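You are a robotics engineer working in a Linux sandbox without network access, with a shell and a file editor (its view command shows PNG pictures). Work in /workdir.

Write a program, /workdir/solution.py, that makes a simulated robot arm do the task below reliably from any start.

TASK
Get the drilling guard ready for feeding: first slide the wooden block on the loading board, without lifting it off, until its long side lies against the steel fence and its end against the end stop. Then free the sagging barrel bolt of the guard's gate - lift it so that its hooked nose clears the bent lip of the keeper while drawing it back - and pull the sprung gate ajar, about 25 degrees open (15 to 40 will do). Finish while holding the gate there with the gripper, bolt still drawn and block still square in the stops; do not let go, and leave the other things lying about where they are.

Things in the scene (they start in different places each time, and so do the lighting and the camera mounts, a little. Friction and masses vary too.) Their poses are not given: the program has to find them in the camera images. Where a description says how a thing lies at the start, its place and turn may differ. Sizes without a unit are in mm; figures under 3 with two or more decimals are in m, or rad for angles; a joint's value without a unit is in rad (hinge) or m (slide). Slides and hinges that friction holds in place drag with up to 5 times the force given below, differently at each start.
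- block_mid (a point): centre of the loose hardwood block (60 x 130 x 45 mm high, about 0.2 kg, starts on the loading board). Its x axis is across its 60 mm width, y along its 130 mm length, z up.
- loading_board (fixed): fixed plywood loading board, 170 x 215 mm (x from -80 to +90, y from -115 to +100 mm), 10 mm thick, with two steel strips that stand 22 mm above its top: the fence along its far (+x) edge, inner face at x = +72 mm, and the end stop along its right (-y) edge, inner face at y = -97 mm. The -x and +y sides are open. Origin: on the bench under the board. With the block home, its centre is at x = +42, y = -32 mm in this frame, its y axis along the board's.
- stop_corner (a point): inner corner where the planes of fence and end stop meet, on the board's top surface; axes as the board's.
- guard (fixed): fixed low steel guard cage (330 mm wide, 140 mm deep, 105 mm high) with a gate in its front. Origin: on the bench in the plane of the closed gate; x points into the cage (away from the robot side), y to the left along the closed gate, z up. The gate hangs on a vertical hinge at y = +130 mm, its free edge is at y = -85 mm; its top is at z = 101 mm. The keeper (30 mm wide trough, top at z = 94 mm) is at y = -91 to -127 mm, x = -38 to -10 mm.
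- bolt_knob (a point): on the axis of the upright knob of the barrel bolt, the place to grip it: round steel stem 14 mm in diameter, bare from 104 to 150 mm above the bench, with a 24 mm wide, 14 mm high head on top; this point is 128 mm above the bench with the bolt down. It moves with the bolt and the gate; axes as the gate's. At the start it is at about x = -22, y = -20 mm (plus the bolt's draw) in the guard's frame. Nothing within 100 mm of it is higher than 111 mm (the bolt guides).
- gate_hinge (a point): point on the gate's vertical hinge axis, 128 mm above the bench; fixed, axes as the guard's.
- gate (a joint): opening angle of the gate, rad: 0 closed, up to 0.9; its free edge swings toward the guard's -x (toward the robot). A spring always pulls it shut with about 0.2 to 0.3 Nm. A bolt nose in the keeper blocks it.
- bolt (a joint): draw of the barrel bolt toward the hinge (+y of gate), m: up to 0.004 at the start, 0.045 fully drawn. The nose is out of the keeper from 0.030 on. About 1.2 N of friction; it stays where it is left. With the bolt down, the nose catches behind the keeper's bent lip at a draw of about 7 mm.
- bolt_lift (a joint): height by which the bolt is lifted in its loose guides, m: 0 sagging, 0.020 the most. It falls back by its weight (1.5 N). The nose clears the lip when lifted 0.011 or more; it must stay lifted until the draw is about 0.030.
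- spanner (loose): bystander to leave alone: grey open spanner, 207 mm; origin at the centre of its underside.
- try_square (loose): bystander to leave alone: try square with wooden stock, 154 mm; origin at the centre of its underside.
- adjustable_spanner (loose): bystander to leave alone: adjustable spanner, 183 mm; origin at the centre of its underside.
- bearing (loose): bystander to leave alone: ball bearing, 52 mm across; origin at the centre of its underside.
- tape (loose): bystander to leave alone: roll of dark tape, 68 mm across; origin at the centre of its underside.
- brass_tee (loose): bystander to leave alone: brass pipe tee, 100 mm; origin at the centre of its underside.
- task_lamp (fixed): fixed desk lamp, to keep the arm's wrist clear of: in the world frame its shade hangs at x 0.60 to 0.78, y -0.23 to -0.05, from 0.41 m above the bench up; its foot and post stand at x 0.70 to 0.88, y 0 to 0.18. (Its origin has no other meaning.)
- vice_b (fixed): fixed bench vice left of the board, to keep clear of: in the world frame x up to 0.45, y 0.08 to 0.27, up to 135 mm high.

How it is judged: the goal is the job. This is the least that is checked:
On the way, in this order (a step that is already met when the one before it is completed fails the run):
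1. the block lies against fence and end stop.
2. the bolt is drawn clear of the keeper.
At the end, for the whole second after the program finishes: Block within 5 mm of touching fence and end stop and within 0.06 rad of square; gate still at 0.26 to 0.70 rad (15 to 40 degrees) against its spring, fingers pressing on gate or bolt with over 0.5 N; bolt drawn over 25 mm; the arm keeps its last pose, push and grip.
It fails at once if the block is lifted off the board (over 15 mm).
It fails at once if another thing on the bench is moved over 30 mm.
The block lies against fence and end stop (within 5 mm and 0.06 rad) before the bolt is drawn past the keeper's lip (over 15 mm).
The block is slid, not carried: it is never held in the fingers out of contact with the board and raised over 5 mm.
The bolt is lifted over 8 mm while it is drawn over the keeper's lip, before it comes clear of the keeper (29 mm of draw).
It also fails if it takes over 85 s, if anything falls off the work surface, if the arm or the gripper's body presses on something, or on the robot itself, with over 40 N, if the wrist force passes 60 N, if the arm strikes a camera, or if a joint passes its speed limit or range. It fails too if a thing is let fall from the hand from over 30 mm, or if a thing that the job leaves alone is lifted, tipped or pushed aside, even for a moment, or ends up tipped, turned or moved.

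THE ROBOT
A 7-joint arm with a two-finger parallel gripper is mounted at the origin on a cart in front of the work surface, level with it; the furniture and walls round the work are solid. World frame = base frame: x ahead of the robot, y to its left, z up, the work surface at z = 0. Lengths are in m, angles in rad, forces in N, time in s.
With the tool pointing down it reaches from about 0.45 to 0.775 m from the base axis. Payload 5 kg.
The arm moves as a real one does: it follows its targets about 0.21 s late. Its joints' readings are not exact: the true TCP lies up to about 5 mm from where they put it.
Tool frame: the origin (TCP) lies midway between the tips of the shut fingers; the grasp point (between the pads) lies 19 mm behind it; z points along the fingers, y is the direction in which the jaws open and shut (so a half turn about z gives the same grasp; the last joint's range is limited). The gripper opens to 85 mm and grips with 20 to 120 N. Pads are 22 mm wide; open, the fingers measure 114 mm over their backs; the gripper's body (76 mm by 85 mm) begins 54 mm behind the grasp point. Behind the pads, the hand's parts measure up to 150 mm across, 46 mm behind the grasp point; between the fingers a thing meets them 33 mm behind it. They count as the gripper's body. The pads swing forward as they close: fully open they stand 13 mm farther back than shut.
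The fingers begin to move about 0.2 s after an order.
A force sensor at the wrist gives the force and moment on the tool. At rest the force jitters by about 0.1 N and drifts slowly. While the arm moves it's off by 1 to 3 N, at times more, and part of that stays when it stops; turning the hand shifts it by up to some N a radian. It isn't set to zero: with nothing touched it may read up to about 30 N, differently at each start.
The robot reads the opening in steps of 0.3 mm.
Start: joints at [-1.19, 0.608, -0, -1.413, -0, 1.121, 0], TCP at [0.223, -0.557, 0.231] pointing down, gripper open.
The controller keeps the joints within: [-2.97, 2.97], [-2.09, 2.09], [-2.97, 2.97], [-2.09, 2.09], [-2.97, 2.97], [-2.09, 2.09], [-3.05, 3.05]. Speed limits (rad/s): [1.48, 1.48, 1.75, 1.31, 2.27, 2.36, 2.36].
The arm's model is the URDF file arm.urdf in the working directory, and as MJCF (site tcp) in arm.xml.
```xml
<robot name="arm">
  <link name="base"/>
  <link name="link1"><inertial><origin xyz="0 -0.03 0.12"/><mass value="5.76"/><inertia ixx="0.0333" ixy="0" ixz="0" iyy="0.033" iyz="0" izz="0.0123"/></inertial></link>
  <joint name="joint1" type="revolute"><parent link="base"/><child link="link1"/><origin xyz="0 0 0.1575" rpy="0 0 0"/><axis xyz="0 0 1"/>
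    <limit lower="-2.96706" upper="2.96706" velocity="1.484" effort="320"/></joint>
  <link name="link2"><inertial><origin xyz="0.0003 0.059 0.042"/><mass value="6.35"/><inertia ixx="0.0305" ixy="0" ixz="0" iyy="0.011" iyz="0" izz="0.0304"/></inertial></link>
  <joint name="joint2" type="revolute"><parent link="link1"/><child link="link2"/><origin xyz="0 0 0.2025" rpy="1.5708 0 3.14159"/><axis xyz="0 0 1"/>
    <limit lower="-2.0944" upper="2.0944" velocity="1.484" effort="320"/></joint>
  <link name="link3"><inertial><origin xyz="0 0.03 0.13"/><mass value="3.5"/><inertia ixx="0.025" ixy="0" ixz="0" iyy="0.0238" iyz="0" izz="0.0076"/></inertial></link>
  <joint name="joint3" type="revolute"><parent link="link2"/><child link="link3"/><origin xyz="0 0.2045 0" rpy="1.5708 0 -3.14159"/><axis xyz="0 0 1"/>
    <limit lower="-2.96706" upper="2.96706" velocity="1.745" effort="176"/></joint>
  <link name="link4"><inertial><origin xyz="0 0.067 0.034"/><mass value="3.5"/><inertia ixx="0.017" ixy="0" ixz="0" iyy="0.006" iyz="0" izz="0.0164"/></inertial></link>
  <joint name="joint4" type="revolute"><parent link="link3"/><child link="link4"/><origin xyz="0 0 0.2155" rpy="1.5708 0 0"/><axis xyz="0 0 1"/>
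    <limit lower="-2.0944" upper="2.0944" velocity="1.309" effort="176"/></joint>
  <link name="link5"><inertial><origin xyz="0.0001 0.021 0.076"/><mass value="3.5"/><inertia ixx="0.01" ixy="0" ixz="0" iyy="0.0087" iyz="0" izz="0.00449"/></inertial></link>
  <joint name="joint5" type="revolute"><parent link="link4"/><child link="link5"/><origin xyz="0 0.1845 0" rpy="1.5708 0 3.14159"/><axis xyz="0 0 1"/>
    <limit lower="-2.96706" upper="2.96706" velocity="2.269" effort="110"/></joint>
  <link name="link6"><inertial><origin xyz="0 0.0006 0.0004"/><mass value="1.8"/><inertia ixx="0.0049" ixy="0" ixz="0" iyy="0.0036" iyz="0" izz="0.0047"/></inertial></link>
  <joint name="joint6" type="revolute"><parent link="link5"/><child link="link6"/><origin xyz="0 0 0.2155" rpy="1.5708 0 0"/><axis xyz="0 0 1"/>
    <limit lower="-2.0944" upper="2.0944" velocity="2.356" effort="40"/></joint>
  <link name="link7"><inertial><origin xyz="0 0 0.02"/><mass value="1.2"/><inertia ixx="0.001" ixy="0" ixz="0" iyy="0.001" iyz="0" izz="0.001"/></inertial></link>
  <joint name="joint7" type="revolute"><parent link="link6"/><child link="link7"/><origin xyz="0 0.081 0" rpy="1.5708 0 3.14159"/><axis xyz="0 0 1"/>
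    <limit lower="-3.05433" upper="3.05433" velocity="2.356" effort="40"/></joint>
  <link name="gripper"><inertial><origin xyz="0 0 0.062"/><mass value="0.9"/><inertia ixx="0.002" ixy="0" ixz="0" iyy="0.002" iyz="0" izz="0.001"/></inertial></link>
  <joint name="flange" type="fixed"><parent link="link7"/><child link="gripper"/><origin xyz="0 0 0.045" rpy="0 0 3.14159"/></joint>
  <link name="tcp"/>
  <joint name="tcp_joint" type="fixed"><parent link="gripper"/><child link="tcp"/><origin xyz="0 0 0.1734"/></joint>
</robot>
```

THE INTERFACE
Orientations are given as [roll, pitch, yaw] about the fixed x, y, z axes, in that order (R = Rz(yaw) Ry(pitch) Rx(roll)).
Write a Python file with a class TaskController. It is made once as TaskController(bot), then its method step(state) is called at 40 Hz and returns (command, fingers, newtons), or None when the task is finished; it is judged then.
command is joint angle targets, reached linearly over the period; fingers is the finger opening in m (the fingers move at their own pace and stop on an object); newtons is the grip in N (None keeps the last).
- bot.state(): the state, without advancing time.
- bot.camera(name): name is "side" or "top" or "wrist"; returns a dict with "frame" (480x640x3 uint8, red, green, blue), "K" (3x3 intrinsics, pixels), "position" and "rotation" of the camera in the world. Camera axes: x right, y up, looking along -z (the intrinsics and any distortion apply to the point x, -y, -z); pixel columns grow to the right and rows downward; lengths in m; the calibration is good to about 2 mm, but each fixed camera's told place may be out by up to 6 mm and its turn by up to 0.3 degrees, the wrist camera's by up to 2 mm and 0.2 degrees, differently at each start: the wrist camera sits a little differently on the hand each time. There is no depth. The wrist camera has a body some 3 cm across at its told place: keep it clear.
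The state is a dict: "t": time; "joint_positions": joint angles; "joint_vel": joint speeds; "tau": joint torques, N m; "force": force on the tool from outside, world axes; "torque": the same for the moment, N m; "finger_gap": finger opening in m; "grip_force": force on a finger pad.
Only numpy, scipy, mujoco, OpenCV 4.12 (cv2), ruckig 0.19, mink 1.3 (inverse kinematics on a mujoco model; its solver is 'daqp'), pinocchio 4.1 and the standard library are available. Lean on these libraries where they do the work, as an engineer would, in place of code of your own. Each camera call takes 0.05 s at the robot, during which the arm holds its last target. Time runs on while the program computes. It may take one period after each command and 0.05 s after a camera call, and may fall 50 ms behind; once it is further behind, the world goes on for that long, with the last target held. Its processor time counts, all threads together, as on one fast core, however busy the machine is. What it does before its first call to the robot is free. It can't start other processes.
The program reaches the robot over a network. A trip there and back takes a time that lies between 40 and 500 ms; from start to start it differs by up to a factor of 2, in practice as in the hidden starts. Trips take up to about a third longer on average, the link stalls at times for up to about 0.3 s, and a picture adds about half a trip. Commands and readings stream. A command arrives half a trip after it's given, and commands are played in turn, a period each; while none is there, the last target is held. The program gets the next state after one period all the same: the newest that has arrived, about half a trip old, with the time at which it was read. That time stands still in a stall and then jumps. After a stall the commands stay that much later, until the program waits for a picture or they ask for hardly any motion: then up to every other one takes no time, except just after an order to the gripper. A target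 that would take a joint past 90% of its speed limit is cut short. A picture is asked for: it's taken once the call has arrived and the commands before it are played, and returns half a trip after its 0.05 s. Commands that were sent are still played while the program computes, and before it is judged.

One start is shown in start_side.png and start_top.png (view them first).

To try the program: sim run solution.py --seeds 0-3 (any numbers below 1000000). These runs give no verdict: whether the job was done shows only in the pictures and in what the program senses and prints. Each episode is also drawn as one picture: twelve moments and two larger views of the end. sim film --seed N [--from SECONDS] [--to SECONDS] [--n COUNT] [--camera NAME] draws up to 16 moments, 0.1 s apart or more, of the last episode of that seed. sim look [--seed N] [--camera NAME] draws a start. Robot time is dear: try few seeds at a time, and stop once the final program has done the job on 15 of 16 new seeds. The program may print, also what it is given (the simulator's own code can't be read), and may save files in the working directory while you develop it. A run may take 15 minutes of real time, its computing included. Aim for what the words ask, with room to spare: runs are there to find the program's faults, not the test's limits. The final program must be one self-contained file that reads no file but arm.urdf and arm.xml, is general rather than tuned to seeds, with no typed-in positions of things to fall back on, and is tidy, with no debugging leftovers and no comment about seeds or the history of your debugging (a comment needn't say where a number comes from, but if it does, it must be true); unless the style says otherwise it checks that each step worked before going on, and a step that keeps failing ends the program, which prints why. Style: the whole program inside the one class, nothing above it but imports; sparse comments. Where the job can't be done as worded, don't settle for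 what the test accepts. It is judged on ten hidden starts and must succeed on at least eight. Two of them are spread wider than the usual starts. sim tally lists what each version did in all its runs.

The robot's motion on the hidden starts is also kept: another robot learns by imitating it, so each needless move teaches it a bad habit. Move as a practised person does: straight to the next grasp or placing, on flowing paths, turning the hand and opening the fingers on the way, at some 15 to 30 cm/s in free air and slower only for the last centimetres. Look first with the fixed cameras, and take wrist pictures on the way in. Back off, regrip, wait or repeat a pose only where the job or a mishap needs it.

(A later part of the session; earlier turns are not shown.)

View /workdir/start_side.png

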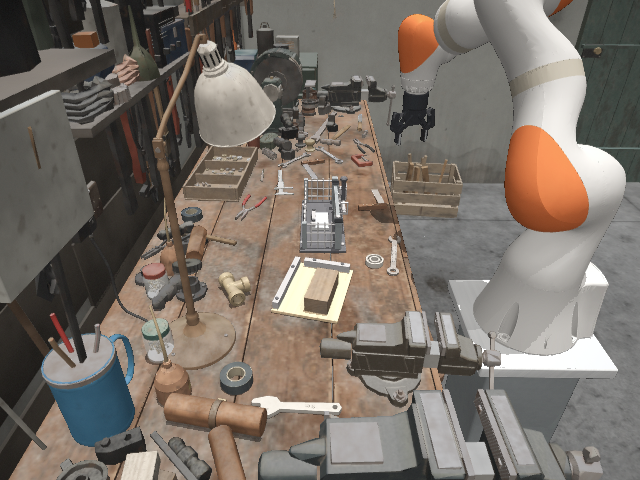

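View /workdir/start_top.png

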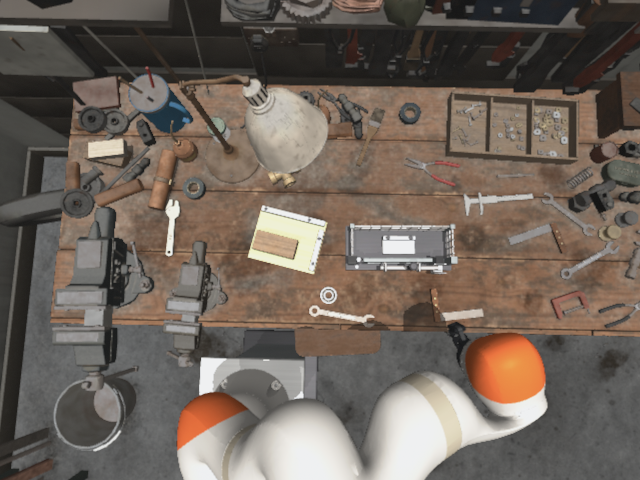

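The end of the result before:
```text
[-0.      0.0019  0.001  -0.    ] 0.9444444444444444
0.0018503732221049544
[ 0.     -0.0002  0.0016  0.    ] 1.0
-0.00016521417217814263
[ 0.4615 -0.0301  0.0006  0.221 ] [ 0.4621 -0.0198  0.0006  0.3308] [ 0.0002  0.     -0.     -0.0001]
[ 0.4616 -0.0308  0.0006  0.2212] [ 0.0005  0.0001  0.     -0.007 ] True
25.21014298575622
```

```bash
cd /workdir; cat solution.py dev/wrap.txt > dev_sol.py; sim run dev_sol.py --seeds 23; sim run dev_sol.py --seeds 79; sim run dev_sol.py --seeds 20;  python3 dev/ov.py $(ls -tr data/r_*|tail -3)
```

View /workdir/m.png

```text
seed 23: ran (18.7 s, 0.51 s of it while the program computed)
  peaks (forces smoothed over 0.04 s; joint_speed as a share of its limit): {'wrist_N': 24.15, 'joint_speed': 0.7}
  printed:
    Block 0.2 mm from the fence, 0.6 mm from the end stop, 0.000 rad off square.
    Bolt drawn, gate held at 24.6 degrees.
    off 0.00027484618536360324 tilt 0.3490658503988659
    data/r_41308_2193.pkl
    0 pad_edges [ 0.2232 -0.5569  0.2338 -1.19  ] 1.0
    2 board_edges [ 0.5626 -0.0664  0.0026 -0.2013] 0.97
    2 block_edges [ 0.5346 -0.0551  0.0026 -0.3284] 0.89
    3 loaded_board_edges [ 0.5635 -0.0659  0.0026 -0.2045] 0.67
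    3 seated_block_edges [ 0.598  -0.1052  0.003  -0.2042] 0.68
    4 guard_edges [ 0.483  -0.4221  0.0005 -0.3394] 0.84
seed 23 drawn, picture: /workdir/pics/film_6_23.png
1 run
seed 79: ran (20.91 s, 0.53 s of it while the program computed)
  peaks (forces smoothed over 0.04 s; joint_speed as a share of its limit): {'wrist_N': 29.27, 'joint_speed': 0.49}
  printed:
    Block 0.5 mm from the fence, 3.6 mm from the end stop, -0.002 rad off square.
    Block 0.8 mm from the fence, 6.9 mm from the end stop, -0.007 rad off square.
    Block 0.6 mm from the fence, 6.5 mm from the end stop, -0.002 rad off square.
    Giving up: the block does not come to lie in the stops
    off 0.0007137321936409451 tilt 0.5235987755982988
    data/r_41912_6936.pkl
    0 pad_edges [ 0.2237 -0.5567  0.2314 -1.19  ] 0.94
    2 board_edges [ 5.382e-01  8.110e-02 -3.000e-04 -2.398e-01] 0.95
    2 block_edges [ 5.155e-01  8.170e-02 -3.000e-04 -2.600e-01] 0.58
    3 loaded_board_edges [ 5.386e-01  8.150e-02 -3.000e-04 -2.425e-01] 0.67
    3 seated_block_edges [ 5.721e-01  4.400e-02 -1.000e-04 -2.440e-01] 0.38
    4 board_edges [ 0.5389  0.0816 -0.001  -0.2424] 0.76
    4 block_edges [ 0.5725  0.04   -0.0007 -0.2269] 0.37
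    5 loaded_board_edges [ 0.5388  0.081  -0.001  -0.2425] 0.71
    5 seated_block_edges [ 5.728e-01  4.680e-02 -5.000e-04 -2.493e-01] 0.4
    6 board_edges [ 0.539   0.0816 -0.0008 -0.2423] 0.76
    6 block_edges [ 5.721e-01  3.980e-02 -4.000e-04 -2.375e-01] 0.48
    7 loaded_board_edges [ 0.5387  0.0811 -0.0008 -0.2421] 0.68
    7 seated_block_edges [ 5.728e-01  4.640e-02 -1.000e-04 -2.437e-01] 0.37
seed 79 drawn, picture: /workdir/pics/film_7_79.png
1 run
seed 20: ran (17.14 s, 0.58 s of it while the program computed)
  peaks (forces smoothed over 0.04 s; joint_speed as a share of its limit): {'wrist_N': 29.73, 'joint_speed': 0.7}
  printed:
    Block 0.4 mm from the fence, 0.5 mm from the end stop, -0.001 rad off square.
    Bolt drawn, gate held at 24.6 degrees.
    off 0.00032265439948041616 tilt 0.3490658503988659
    data/r_64443_9087.pkl
    0 pad_edges [ 0.2233 -0.5569  0.2327 -1.19  ] 1.0
    2 board_edges [ 0.5318 -0.0843  0.0017  0.0049] 0.99
    2 block_edges [ 0.5288 -0.1033  0.0017  0.0603] 1.0
    3 loaded_board_edges [ 0.5318 -0.0842  0.0017  0.0065] 0.61
    3 seated_block_edges [ 0.5735 -0.1154  0.0019  0.0053] 0.61
    4 guard_edges [ 0.5167 -0.4209  0.     -0.1075] 0.83
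seed 20 drawn, picture: /workdir/pics/film_8_20.png
1 run
```

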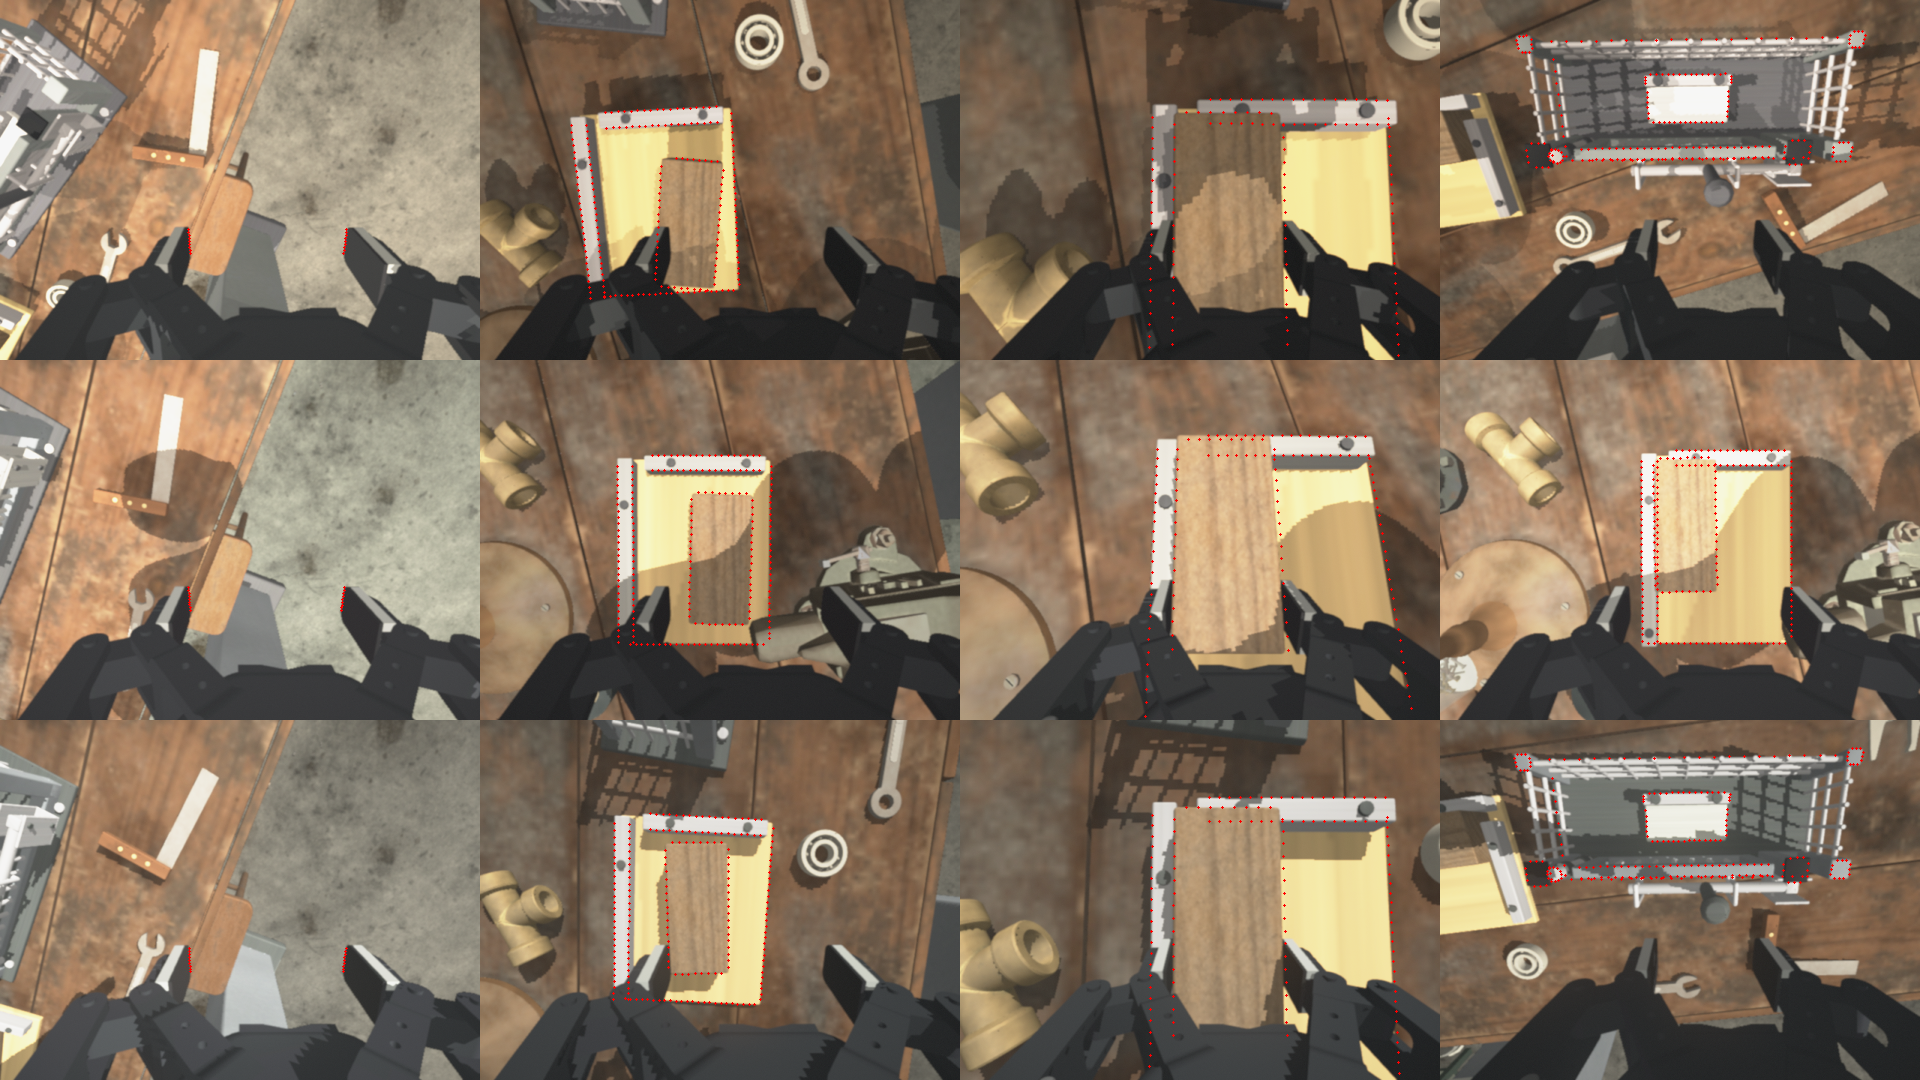

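```bash
cd /workdir; python3 dev/lg.py data/r_41912_6936.pkl 5.3 9 3; cat > dev/t3.py <<'E'
from t1 import *
np.set_printoptions(precision=2,suppress=True,linewidth=200)
t.camera_offset=0
cams=pickle.load(open('data/tops.pkl','rb'));A=np.load('data/poses.npy')
Ds=[pickle.load(open(f,'rb')) for f in sorted(glob.glob('data/r_*'))]
for a,b in ((2.5,2.5),(3.5,2),(4,1.5),(4,1),(5,1.5)):
    def pic(c,n):
        t.bot.c=c;p=t.picture(n);r,g,bl=cv2.split(np.log(c['frame'].astype('f4')+10));p['layers'][...,2]=a*(g-r)+b*(g-bl);return p
    sl=np.array([.01,.01,1e-5,.1])
    S=np.array([[t.refine(p,t.block_edges,t.place(x[:4],x[8:12]),sl)[1],t.refine(p,t.board_edges,x[:4],sl)[1]] for c,x in zip(cams,A) for p in [pic(c,'top')]])
    W=[]
    for D in Ds:
        for i,n,pose,sh in D['fits']:
            if D['pics'][i][0]=='wrist' and 'block' in n:
                t.state=D['pics'][i][2];W.append(t.refine(pic(D['pics'][i][1],'wrist'),getattr(t,n),pose,sl)[1])
    print(a,b,np.sort(S,0)[:4].T.ravel(),S.mean(0),np.array(W))
E
python3 dev/t3.py
```

```text
5.32 cmd  -21.6   27.1   43.1 |  -26.1   31.3  101.4 F   1.0   0.7   0.5 gap 85.0 grip 0.0 ord 85
5.40 cmd  -21.6   25.7   40.4 |  -24.3   33.1   85.6 F   1.1   0.3  -1.0 gap 85.0 grip 0.0 ord 85
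5.47 cmd  -21.6   25.2   39.6 |  -23.2   32.8   72.1 F  -0.3   0.7  -0.8 gap 85.0 grip 0.0 ord 85
5.53 cmd  -21.6   25.2   39.5 |  -22.6   31.7   63.0 F   0.0  -0.1   0.3 gap 85.0 grip 0.0 ord 85
5.63 cmd  -21.6   25.2   39.5 |  -22.0   29.1   51.4 F   0.2  -1.1  -0.9 gap 85.0 grip 0.0 ord 0
5.70 cmd  -21.6   25.2   39.5 |  -21.9   27.6   46.5 F   0.0  -1.1  -0.2 gap 85.0 grip 0.0 ord 0
5.78 cmd  -21.6   25.2   39.5 |  -21.8   26.5   43.2 F   0.2  -0.6  -1.1 gap 85.0 grip 0.0 ord 0
5.84 cmd  -21.6   25.2   39.5 |  -21.7   25.9   41.5 F   0.1  -0.2  -0.3 gap 85.0 grip 0.0 ord 0
5.93 cmd  -21.6   25.2   39.5 |  -21.7   25.5   40.4 F  -0.0  -0.4  -0.1 gap 80.5 grip 0.0 ord 0
6.00 cmd  -21.6   25.2   39.5 |  -21.7   25.4   40.0 F   0.2  -0.4  -0.0 gap 71.6 grip 0.0 ord 0
6.08 cmd  -21.6   25.2   39.5 |  -21.7   25.3   39.7 F   0.8   1.4   3.0 gap 59.9 grip 3.6 ord 0
6.15 cmd  -21.4   25.1   39.5 |  -21.7   25.3   39.8 F  -1.7   1.0   8.1 gap 59.5 grip 21.2 ord 0
6.22 cmd  -20.1   24.6   39.5 |  -21.7   25.3   39.8 F  -2.1   1.1   9.3 gap 59.5 grip 21.3 ord 0
6.29 cmd  -16.5   23.0   39.5 |  -21.7   25.3   39.8 F  -2.2   1.4   9.8 gap 59.5 grip 21.3 ord 0
6.38 cmd  -10.7   20.6   39.5 |  -21.6   25.3   39.8 F  -2.8   1.3  10.4 gap 59.5 grip 21.4 ord 0
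6.45 cmd   -3.9   17.8   39.5 |  -21.5   25.2   39.8 F  -3.3   1.5  10.6 gap 59.5 grip 21.5 ord 0
6.53 cmd    3.0   14.9   39.5 |  -20.4   24.8   39.8 F  -4.0   2.0  10.4 gap 59.5 grip 21.5 ord 0
6.61 cmd    9.9   12.0   39.6 |  -17.6   23.6   39.8 F  -3.9   1.9  10.5 gap 59.5 grip 21.5 ord 0
6.67 cmd   16.9    9.1   39.6 |  -13.9   22.1   39.8 F  -3.6   1.2  10.8 gap 59.5 grip 21.5 ord 0
6.75 cmd   23.8    6.2   39.6 |   -8.6   19.9   39.8 F  -3.5   1.0  10.6 gap 59.5 grip 21.5 ord 0
6.83 cmd   30.5    3.4   39.6 |   -2.5   17.4   39.8 F  -3.1   1.0  10.6 gap 59.5 grip 21.5 ord 0
6.90 cmd   36.2    1.0   39.6 |    4.0   14.7   39.9 F  -3.4   1.4  10.4 gap 59.5 grip 21.5 ord 0
6.97 cmd   39.6   -0.4   39.6 |   10.7   11.9   39.9 F  -3.4   2.3  11.1 gap 59.5 grip 21.5 ord 0
7.05 cmd   40.8   -0.9   39.6 |   17.5    9.1   39.9 F  -3.0   1.5  11.4 gap 59.5 grip 21.5 ord 0
7.12 cmd   41.0   -1.0   39.6 |   24.1    6.3   39.9 F  -2.8   1.5  11.7 gap 59.5 grip 21.5 ord 0
7.20 cmd   41.1   -1.2   39.6 |   30.1    3.7   39.9 F  -2.9   1.0  11.1 gap 59.5 grip 21.5 ord 0
7.28 cmd   41.3   -1.3   39.7 |   35.0    1.6   39.9 F  -2.6   1.2  10.8 gap 59.5 grip 21.5 ord 0
7.36 cmd   41.4   -1.5   39.7 |   37.8    0.4   39.9 F  -2.7   0.9  10.2 gap 59.5 grip 21.5 ord 0
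7.43 cmd   41.6   -1.6   39.7 |   39.4   -0.3   39.9 F  -3.2   1.3  10.1 gap 59.5 grip 21.4 ord 0
7.50 cmd   41.7   -1.7   39.7 |   40.2   -0.7   39.9 F  -3.0   1.1   9.7 gap 59.5 grip 21.4 ord 0
7.57 cmd   41.8   -1.9   39.7 |   40.7   -0.9   39.9 F  -2.7   1.5   9.4 gap 59.5 grip 21.4 ord 0
7.65 cmd   42.0   -2.0   39.7 |   41.1   -1.2   39.9 F  -2.7   1.8   9.1 gap 59.5 grip 21.4 ord 0
7.73 cmd   42.1   -2.2   39.7 |   41.4   -1.4   40.0 F  -2.4   2.0   9.1 gap 59.5 grip 21.3 ord 0
7.81 cmd   42.3   -2.3   39.7 |   41.6   -1.5   39.9 F  -2.4   1.9   8.7 gap 59.5 grip 21.3 ord 0
7.88 cmd   42.4   -2.5   39.7 |   41.7   -1.6   40.0 F  -2.4   2.1   8.4 gap 59.5 grip 21.3 ord 0
7.95 cmd   42.6   -2.6   39.7 |   41.9   -1.7   40.0 F  -2.2   2.2   8.2 gap 59.5 grip 21.3 ord 0
8.03 cmd   42.7   -2.8   39.7 |   42.0   -1.9   40.0 F  -3.7   3.7   9.1 gap 59.5 grip 21.5 ord 0
8.08 cmd   42.8   -2.9   39.7 |   42.0   -1.9   40.0 F  -4.8   4.5   9.4 gap 59.5 grip 21.6 ord 0
8.18 cmd   43.0   -3.0   39.7 |   42.1   -1.9   40.0 F  -6.5   6.5  10.2 gap 59.5 grip 21.8 ord 0
8.26 cmd   43.0   -3.0   39.7 |   42.2   -1.9   39.9 F  -8.2   7.9  11.3 gap 59.5 grip 21.9 ord 85
8.32 cmd   43.0   -3.0   39.7 |   42.2   -2.0   39.9 F -10.2   9.3  12.2 gap 59.5 grip 22.1 ord 85
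8.38 cmd   43.0   -3.0   39.7 |   42.2   -2.0   39.9 F -11.6  10.6  13.0 gap 59.5 grip 22.2 ord 85
8.72 cmd   43.0   -2.9   39.9 |   43.0   -3.0   39.7 F   0.1  -0.4   0.3 gap 83.9 grip 0.0 ord 85
8.80 cmd   43.0   -2.2   41.2 |   43.0   -3.0   39.7 F  -0.0  -0.4   0.0 gap 85.0 grip 0.0 ord 85
8.86 cmd   43.0   -0.3   44.7 |   43.0   -3.0   39.7 F   0.2  -0.5  -0.0 gap 85.0 grip 0.0 ord 85
8.94 cmd   42.9    2.7   51.7 |   43.0   -3.0   39.8 F  -0.1  -0.5  -0.1 gap 85.0 grip 0.0 ord 85
2.5 2.5 [0.5  0.65 0.65 0.67 0.87 0.91 0.91 0.91] [0.91 0.97] [0.89 0.68 0.65 0.38 0.38 0.4  0.44 0.37 0.75 0.98 0.61]
3.5 2 [0.54 0.62 0.62 0.63 0.88 0.92 0.92 0.93] [0.89 0.98] [0.89 0.68 0.56 0.38 0.75 0.43 0.77 0.37 0.75 0.93 0.61]
4 1.5 [0.4  0.54 0.56 0.58 0.88 0.92 0.92 0.93] [0.87 0.98] [0.89 0.68 0.67 0.38 0.81 0.4  0.81 0.37 0.77 0.93 0.61]
4 1 [0.31 0.52 0.54 0.54 0.88 0.89 0.92 0.93] [0.85 0.97] [0.89 0.64 0.44 0.38 0.87 0.4  0.81 0.37 0.77 0.89 0.61]
5 1.5 [0.54 0.54 0.56 0.58 0.87 0.93 0.93 0.93] [0.87 0.98] [0.89 0.68 0.54 0.38 0.85 0.4  0.85 0.37 0.77 0.95 0.61]
```

```bash
cd /workdir; cat > dev/t4.py <<'E'
from t1 import *
D=pickle.load(open('data/r_41912_6936.pkl','rb'));cams=pickle.load(open('data/tops.pkl','rb'));A=np.load('data/poses.npy')
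rows=[]
L=[(D['pics'][2][1],[f for f in D['fits'] if f[0]==2][1][2])]+[(cams[i],t.place(A[i,:4],A[i,8:12])) for i in (78,17,22,25)]
for c,p in L:
    f=rect(c,p[[0,1,3]],.055,(-.055,.055),(-.1,.1),.0005);r,g,b=cv2.split(np.log(f.astype('f4')+10));print(f[110,200],f[20,200],f[200,200])
    o=[f[...,::-1]]+[cv2.cvtColor(np.clip(128+150*(x-x.mean()),0,255).astype('u1'),8) for x in (3*(g-r),2.5*(2*g-r-b),4*(g-r)+1.5*(g-b))];rows.append(np.hstack(o))
cv2.imwrite('m.png',np.vstack(rows))
E
python3 dev/t4.py
```

View /workdir/m.png

```text
[140 116  89] [247 239 174] [191 160 108]
[206 181 154] [246 246 223] [246 244 217]
[192 155 121] [236 209 151] [241 225 168]
[218 180 144] [243 244 207] [243 242 202]
[182 152 122] [222 193 148] [164 138 108]
```

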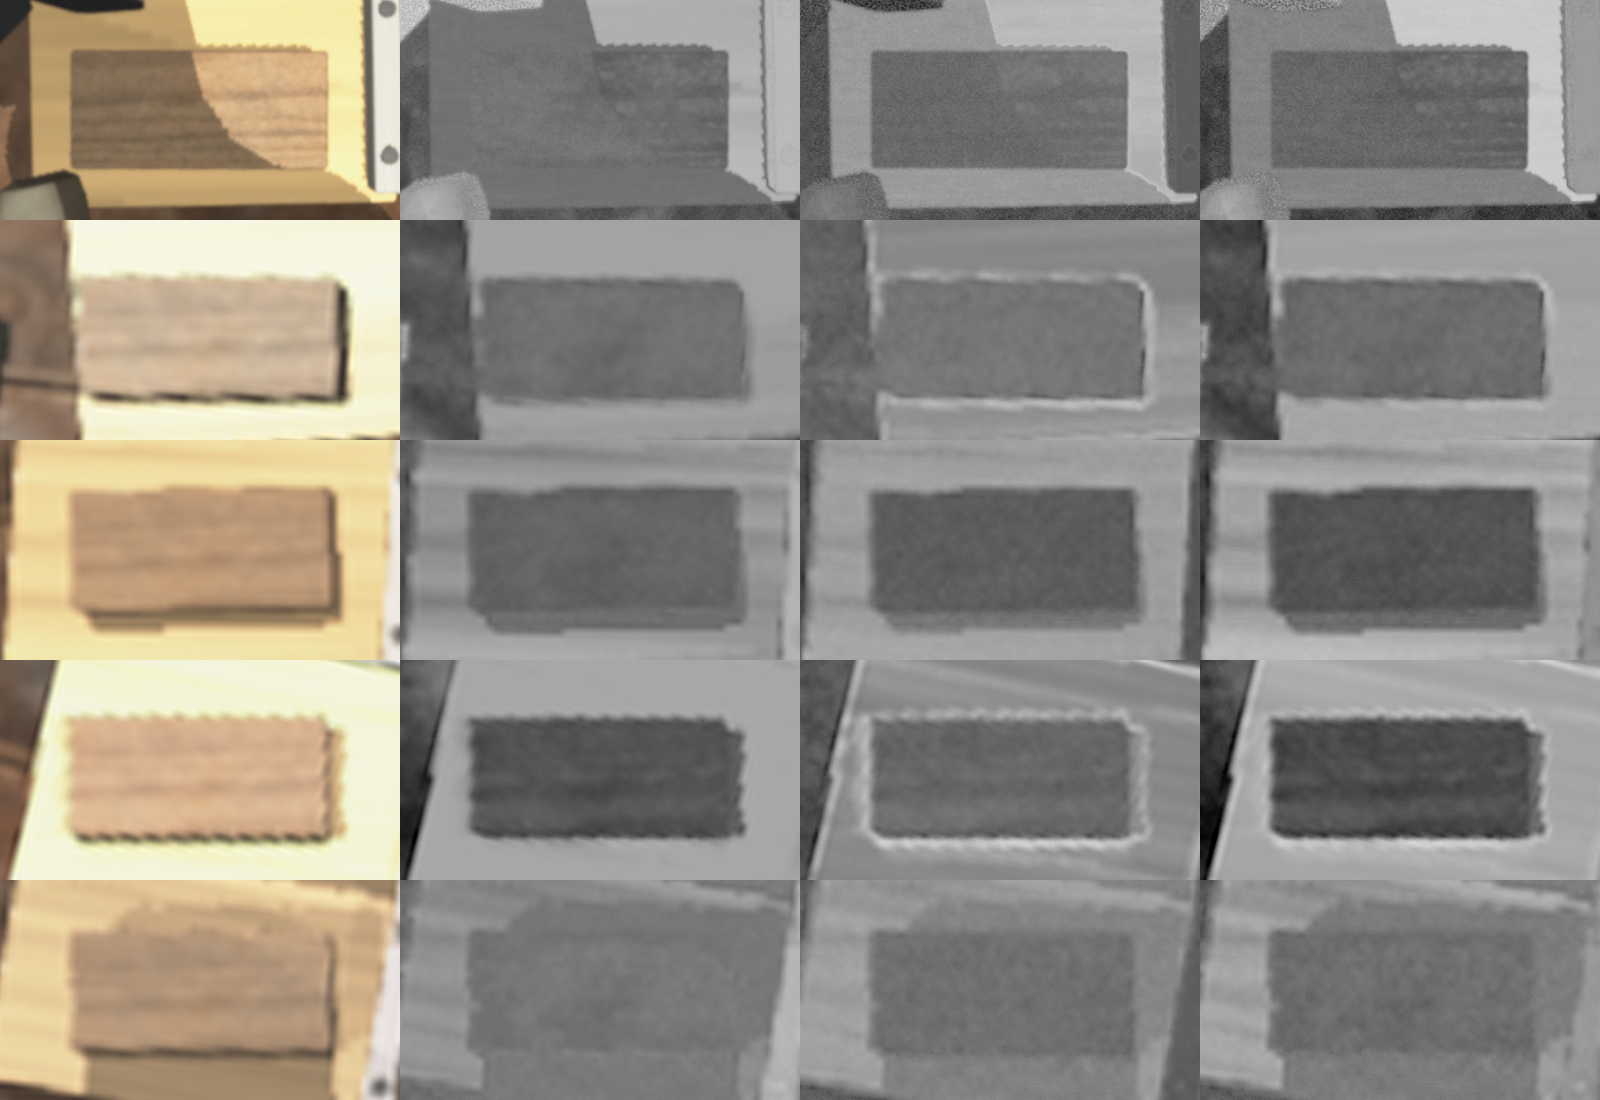

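```bash
cd /workdir; PYTHONPATH=dev python3 - <<'E'
from ed import *
rep("2.5 * (2 * g - r - b)","3.5 * (g - r) + 2.7 * (g - b)")
between("            def misfit(p):","        return pose, share",'''            # Blur and glare shift all of a layer's edges toward one side; that shift is fitted too.
            def misfit(p):
                miss = ((self.project(pic, p[:4], edges[:, :3]) - target) * out).sum(axis=1)
                miss += p[4:][edges[:, 6].astype(int)] * edges[:, 7]
                return np.r_[miss[found], 0.5 * (p[:4] - start) / slack, p[4:]]

            fit = least_squares(misfit, np.r_[pose, 0, 0, 0], loss="cauchy", f_scale=0.8,
                                x_scale=np.r_[slack, 5, 5, 5], max_nfev=12)
            pose, share = fit.x[:4], np.sum(np.abs(fit.fun[:-7]) < 1.3) / len(edges)
''')
rep("""        return self.clearest(grips, poses)""","""        # Tilted far and set back, the camera would see the block hide the end stop.
        return self.clearest([g for g in grips if g[0] + 6 * g[1] < 0.54], poses)""")
rep("np.array([0.005, 0.005, 0.001, 1e-5])","np.array([0.005, 0.005, 1e-5, 1e-5])")
save()
E
sed -i 's/for a,b in .*/for a,b in ((3.5,2.7),):/' dev/t3.py; python3 dev/t3.py; python3 dev/t2.py;  cat solution.py dev/wrap.txt > dev_sol.py; sim run dev_sol.py --seeds 25; sim run dev_sol.py --seeds 79; sim run dev_sol.py --seeds 78;  python3 dev/ov.py $(ls -tr data/r_*|tail -3)
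```

View /workdir/m.png

```text
3.5 2.7 [0.65 0.75 0.79 0.83 0.88 0.94 0.95 0.95] [0.97 0.98] [1.   0.68 0.85 0.5  0.46 0.63 0.46 0.37 0.84 1.   0.61]
[ 0.      0.0017  0.     -0.    ] 1.0
0.0016996707672298024
[ 0.     -0.0004  0.     -0.    ] 0.9444444444444444
-0.0003745740147512425
[ 0.462  -0.0301 -0.0001  0.2202] [ 0.4622 -0.0201 -0.0001  0.3347] [ 0.0007 -0.0001 -0.0008 -0.001 ]
[ 0.462  -0.0307 -0.0001  0.2198] [-0.0005 -0.0001 -0.     -0.0054] True
25.21014298575622
seed 25: ran (18.21 s, 0.58 s of it while the program computed)
  peaks (forces smoothed over 0.04 s; joint_speed as a share of its limit): {'wrist_N': 31.46, 'joint_speed': 0.63}
  printed:
    Block 0.6 mm from the fence, 0.1 mm from the end stop, -0.002 rad off square.
    Bolt drawn, gate held at 24.6 degrees.
    off 0.001605676980338047 tilt -5.182681315338579e-43
    data/r_39833_5723.pkl
    0 pad_edges [ 0.2245 -0.5564  0.2313 -1.19  ] 0.94
    2 board_edges [ 0.4934 -0.0468  0.0012 -0.0715] 1.0
    2 block_edges [ 0.4729 -0.0555  0.0012  0.1041] 1.0
    3 loaded_board_edges [ 0.4938 -0.0468  0.0012 -0.0714] 0.88
    3 seated_block_edges [ 0.5328 -0.0815  0.0017 -0.0736] 0.65
    4 guard_edges [ 0.4692 -0.3837 -0.0009 -0.2029] 0.86
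seed 25 drawn, picture: /workdir/pics/film_9_25.png
1 run
seed 79: ran (17.87 s, 0.55 s of it while the program computed)
  peaks (forces smoothed over 0.04 s; joint_speed as a share of its limit): {'wrist_N': 23.81, 'joint_speed': 0.66}
  printed:
    Block 0.6 mm from the fence, 0.6 mm from the end stop, -0.006 rad off square.
    Bolt drawn, gate held at 24.6 degrees.
    off 0.0006379478693955702 tilt 0.3490658503988659
    data/r_41912_6936.pkl
    0 pad_edges [ 0.2236 -0.5568  0.2313 -1.19  ] 0.94
    2 board_edges [ 0.5387  0.0812 -0.0006 -0.2415] 0.97
    2 block_edges [ 0.5157  0.0826 -0.0006 -0.2609] 1.0
    3 loaded_board_edges [ 0.5389  0.0811 -0.0006 -0.2412] 0.85
    3 seated_block_edges [ 5.716e-01  4.080e-02 -2.000e-04 -2.471e-01] 0.72
    4 guard_edges [ 0.5352 -0.4163 -0.0018 -0.1716] 0.87
seed 79 drawn, picture: /workdir/pics/film_10_79.png
1 run
seed 78: ran (17.48 s, 0.58 s of it while the program computed)
  peaks (forces smoothed over 0.04 s; joint_speed as a share of its limit): {'wrist_N': 24.0, 'joint_speed': 0.62}
  printed:
    Block -0.8 mm from the fence, 0.7 mm from the end stop, 0.000 rad off square.
    Bolt drawn, gate held at 24.1 degrees.
    off -0.000983587223956667 tilt 0.17453292519943298
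    data/r_67881_7401.pkl
    0 pad_edges [ 0.2221 -0.5574  0.2313 -1.19  ] 0.94
    2 board_edges [5.357e-01 3.220e-02 3.000e-04 1.643e-01] 0.92
    2 block_edges [5.038e-01 5.080e-02 3.000e-04 9.390e-02] 0.79
    3 loaded_board_edges [5.367e-01 3.190e-02 3.000e-04 1.588e-01] 0.96
    3 seated_block_edges [0.5839 0.0078 0.0008 0.159 ] 0.72
    4 guard_edges [ 0.4804 -0.4465 -0.0013  0.026 ] 0.78
seed 78 drawn, picture: /workdir/pics/film_11_78.png
1 run
```

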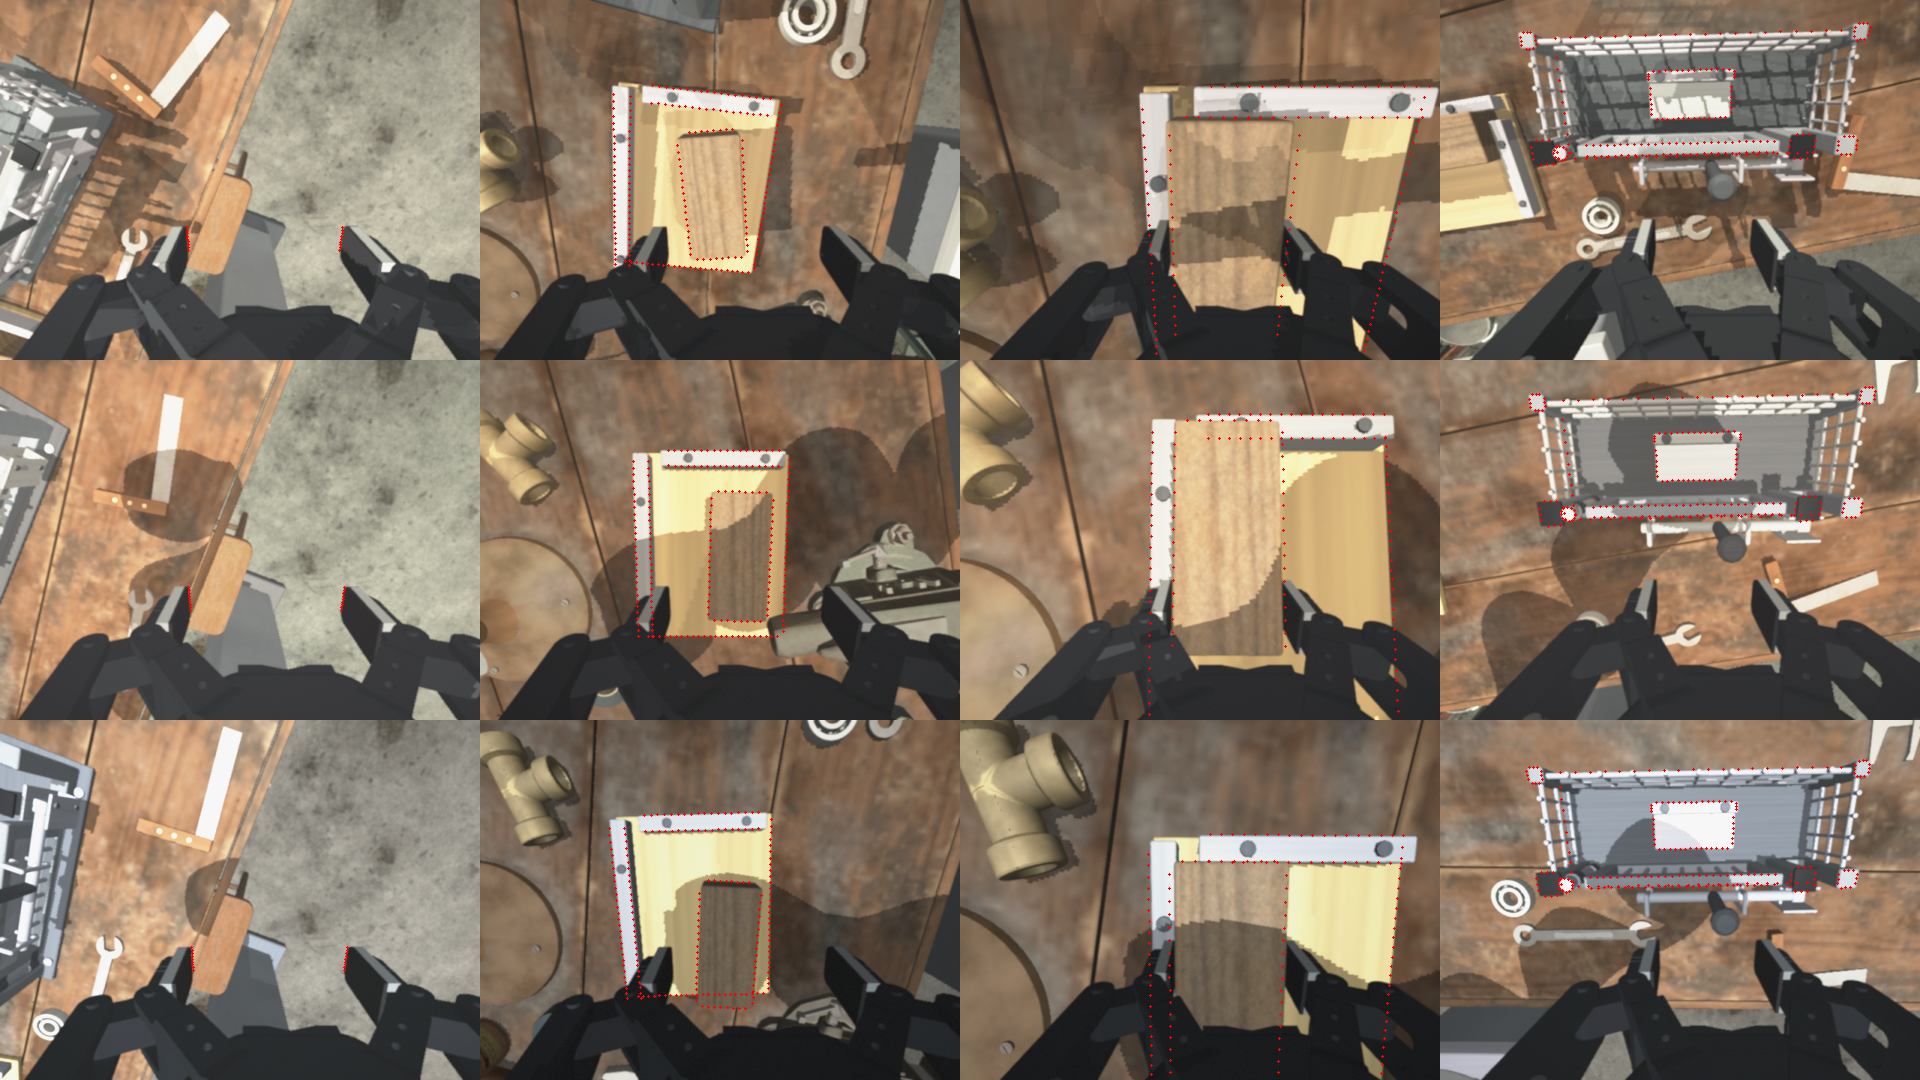

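```bash
cd /workdir; cat > dev/t5.py <<'E'
from t1 import *
rows=[]
for fn in ('data/r_39833_5723.pkl','data/r_67881_7401.pkl','data/r_41912_6936.pkl'):
    D=pickle.load(open(fn,'rb'));c=dict(D['pics'][3][1]);b=[f for f in D['fits'] if f[0]==3][0][2]
    print(c['position'],D['pics'][3][3],D['log'][D['pics'][3][4]-1][7:10],D['log'][D['pics'][3][4]][7:10]);o=[]
    for z in (.055,.032):
        f=rect(c,b[[0,1,3]],z+b[2],(0,.1),(-.12,0),.0002)[...,::-1].copy()
        for x in (.012,.072,.088):cv2.line(f,(0,round((.1-x)/.0002)),(600,round((.1-x)/.0002)),(0,0,255))
        for y in (.097,.113):cv2.line(f,(round(y/.0002),0),(round(y/.0002),500),(0,0,255))
        o.append(f)
    rows.append(np.vstack(o))
cv2.imwrite('m.png',np.hstack(rows))
E
python3 dev/t5.py
```

View /workdir/m.png

```text
[ 0.54419849 -0.15451669  0.17734761] [ 5.34416574e-01 -8.33390620e-02  3.57089958e-02 -1.64227122e+00
 -5.63040425e-58] [ 0.5332009  -0.0819132   0.03571594] [ 0.53320639 -0.08191381  0.03571117]
[ 0.60787222 -0.04895706  0.18878445] [ 0.58539999 -0.00734766  0.03671194 -1.40647887  0.17453293] [ 0.58459839 -0.00636722  0.03678482] [ 0.58466212 -0.0063548   0.03678782]
[0.58993722 0.04780328 0.19534089] [ 0.57958637  0.06842548  0.03752433 -1.81232263  0.34906585] [0.57909232 0.06977295 0.03769231] [0.57910344 0.06976708 0.03769276]
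```

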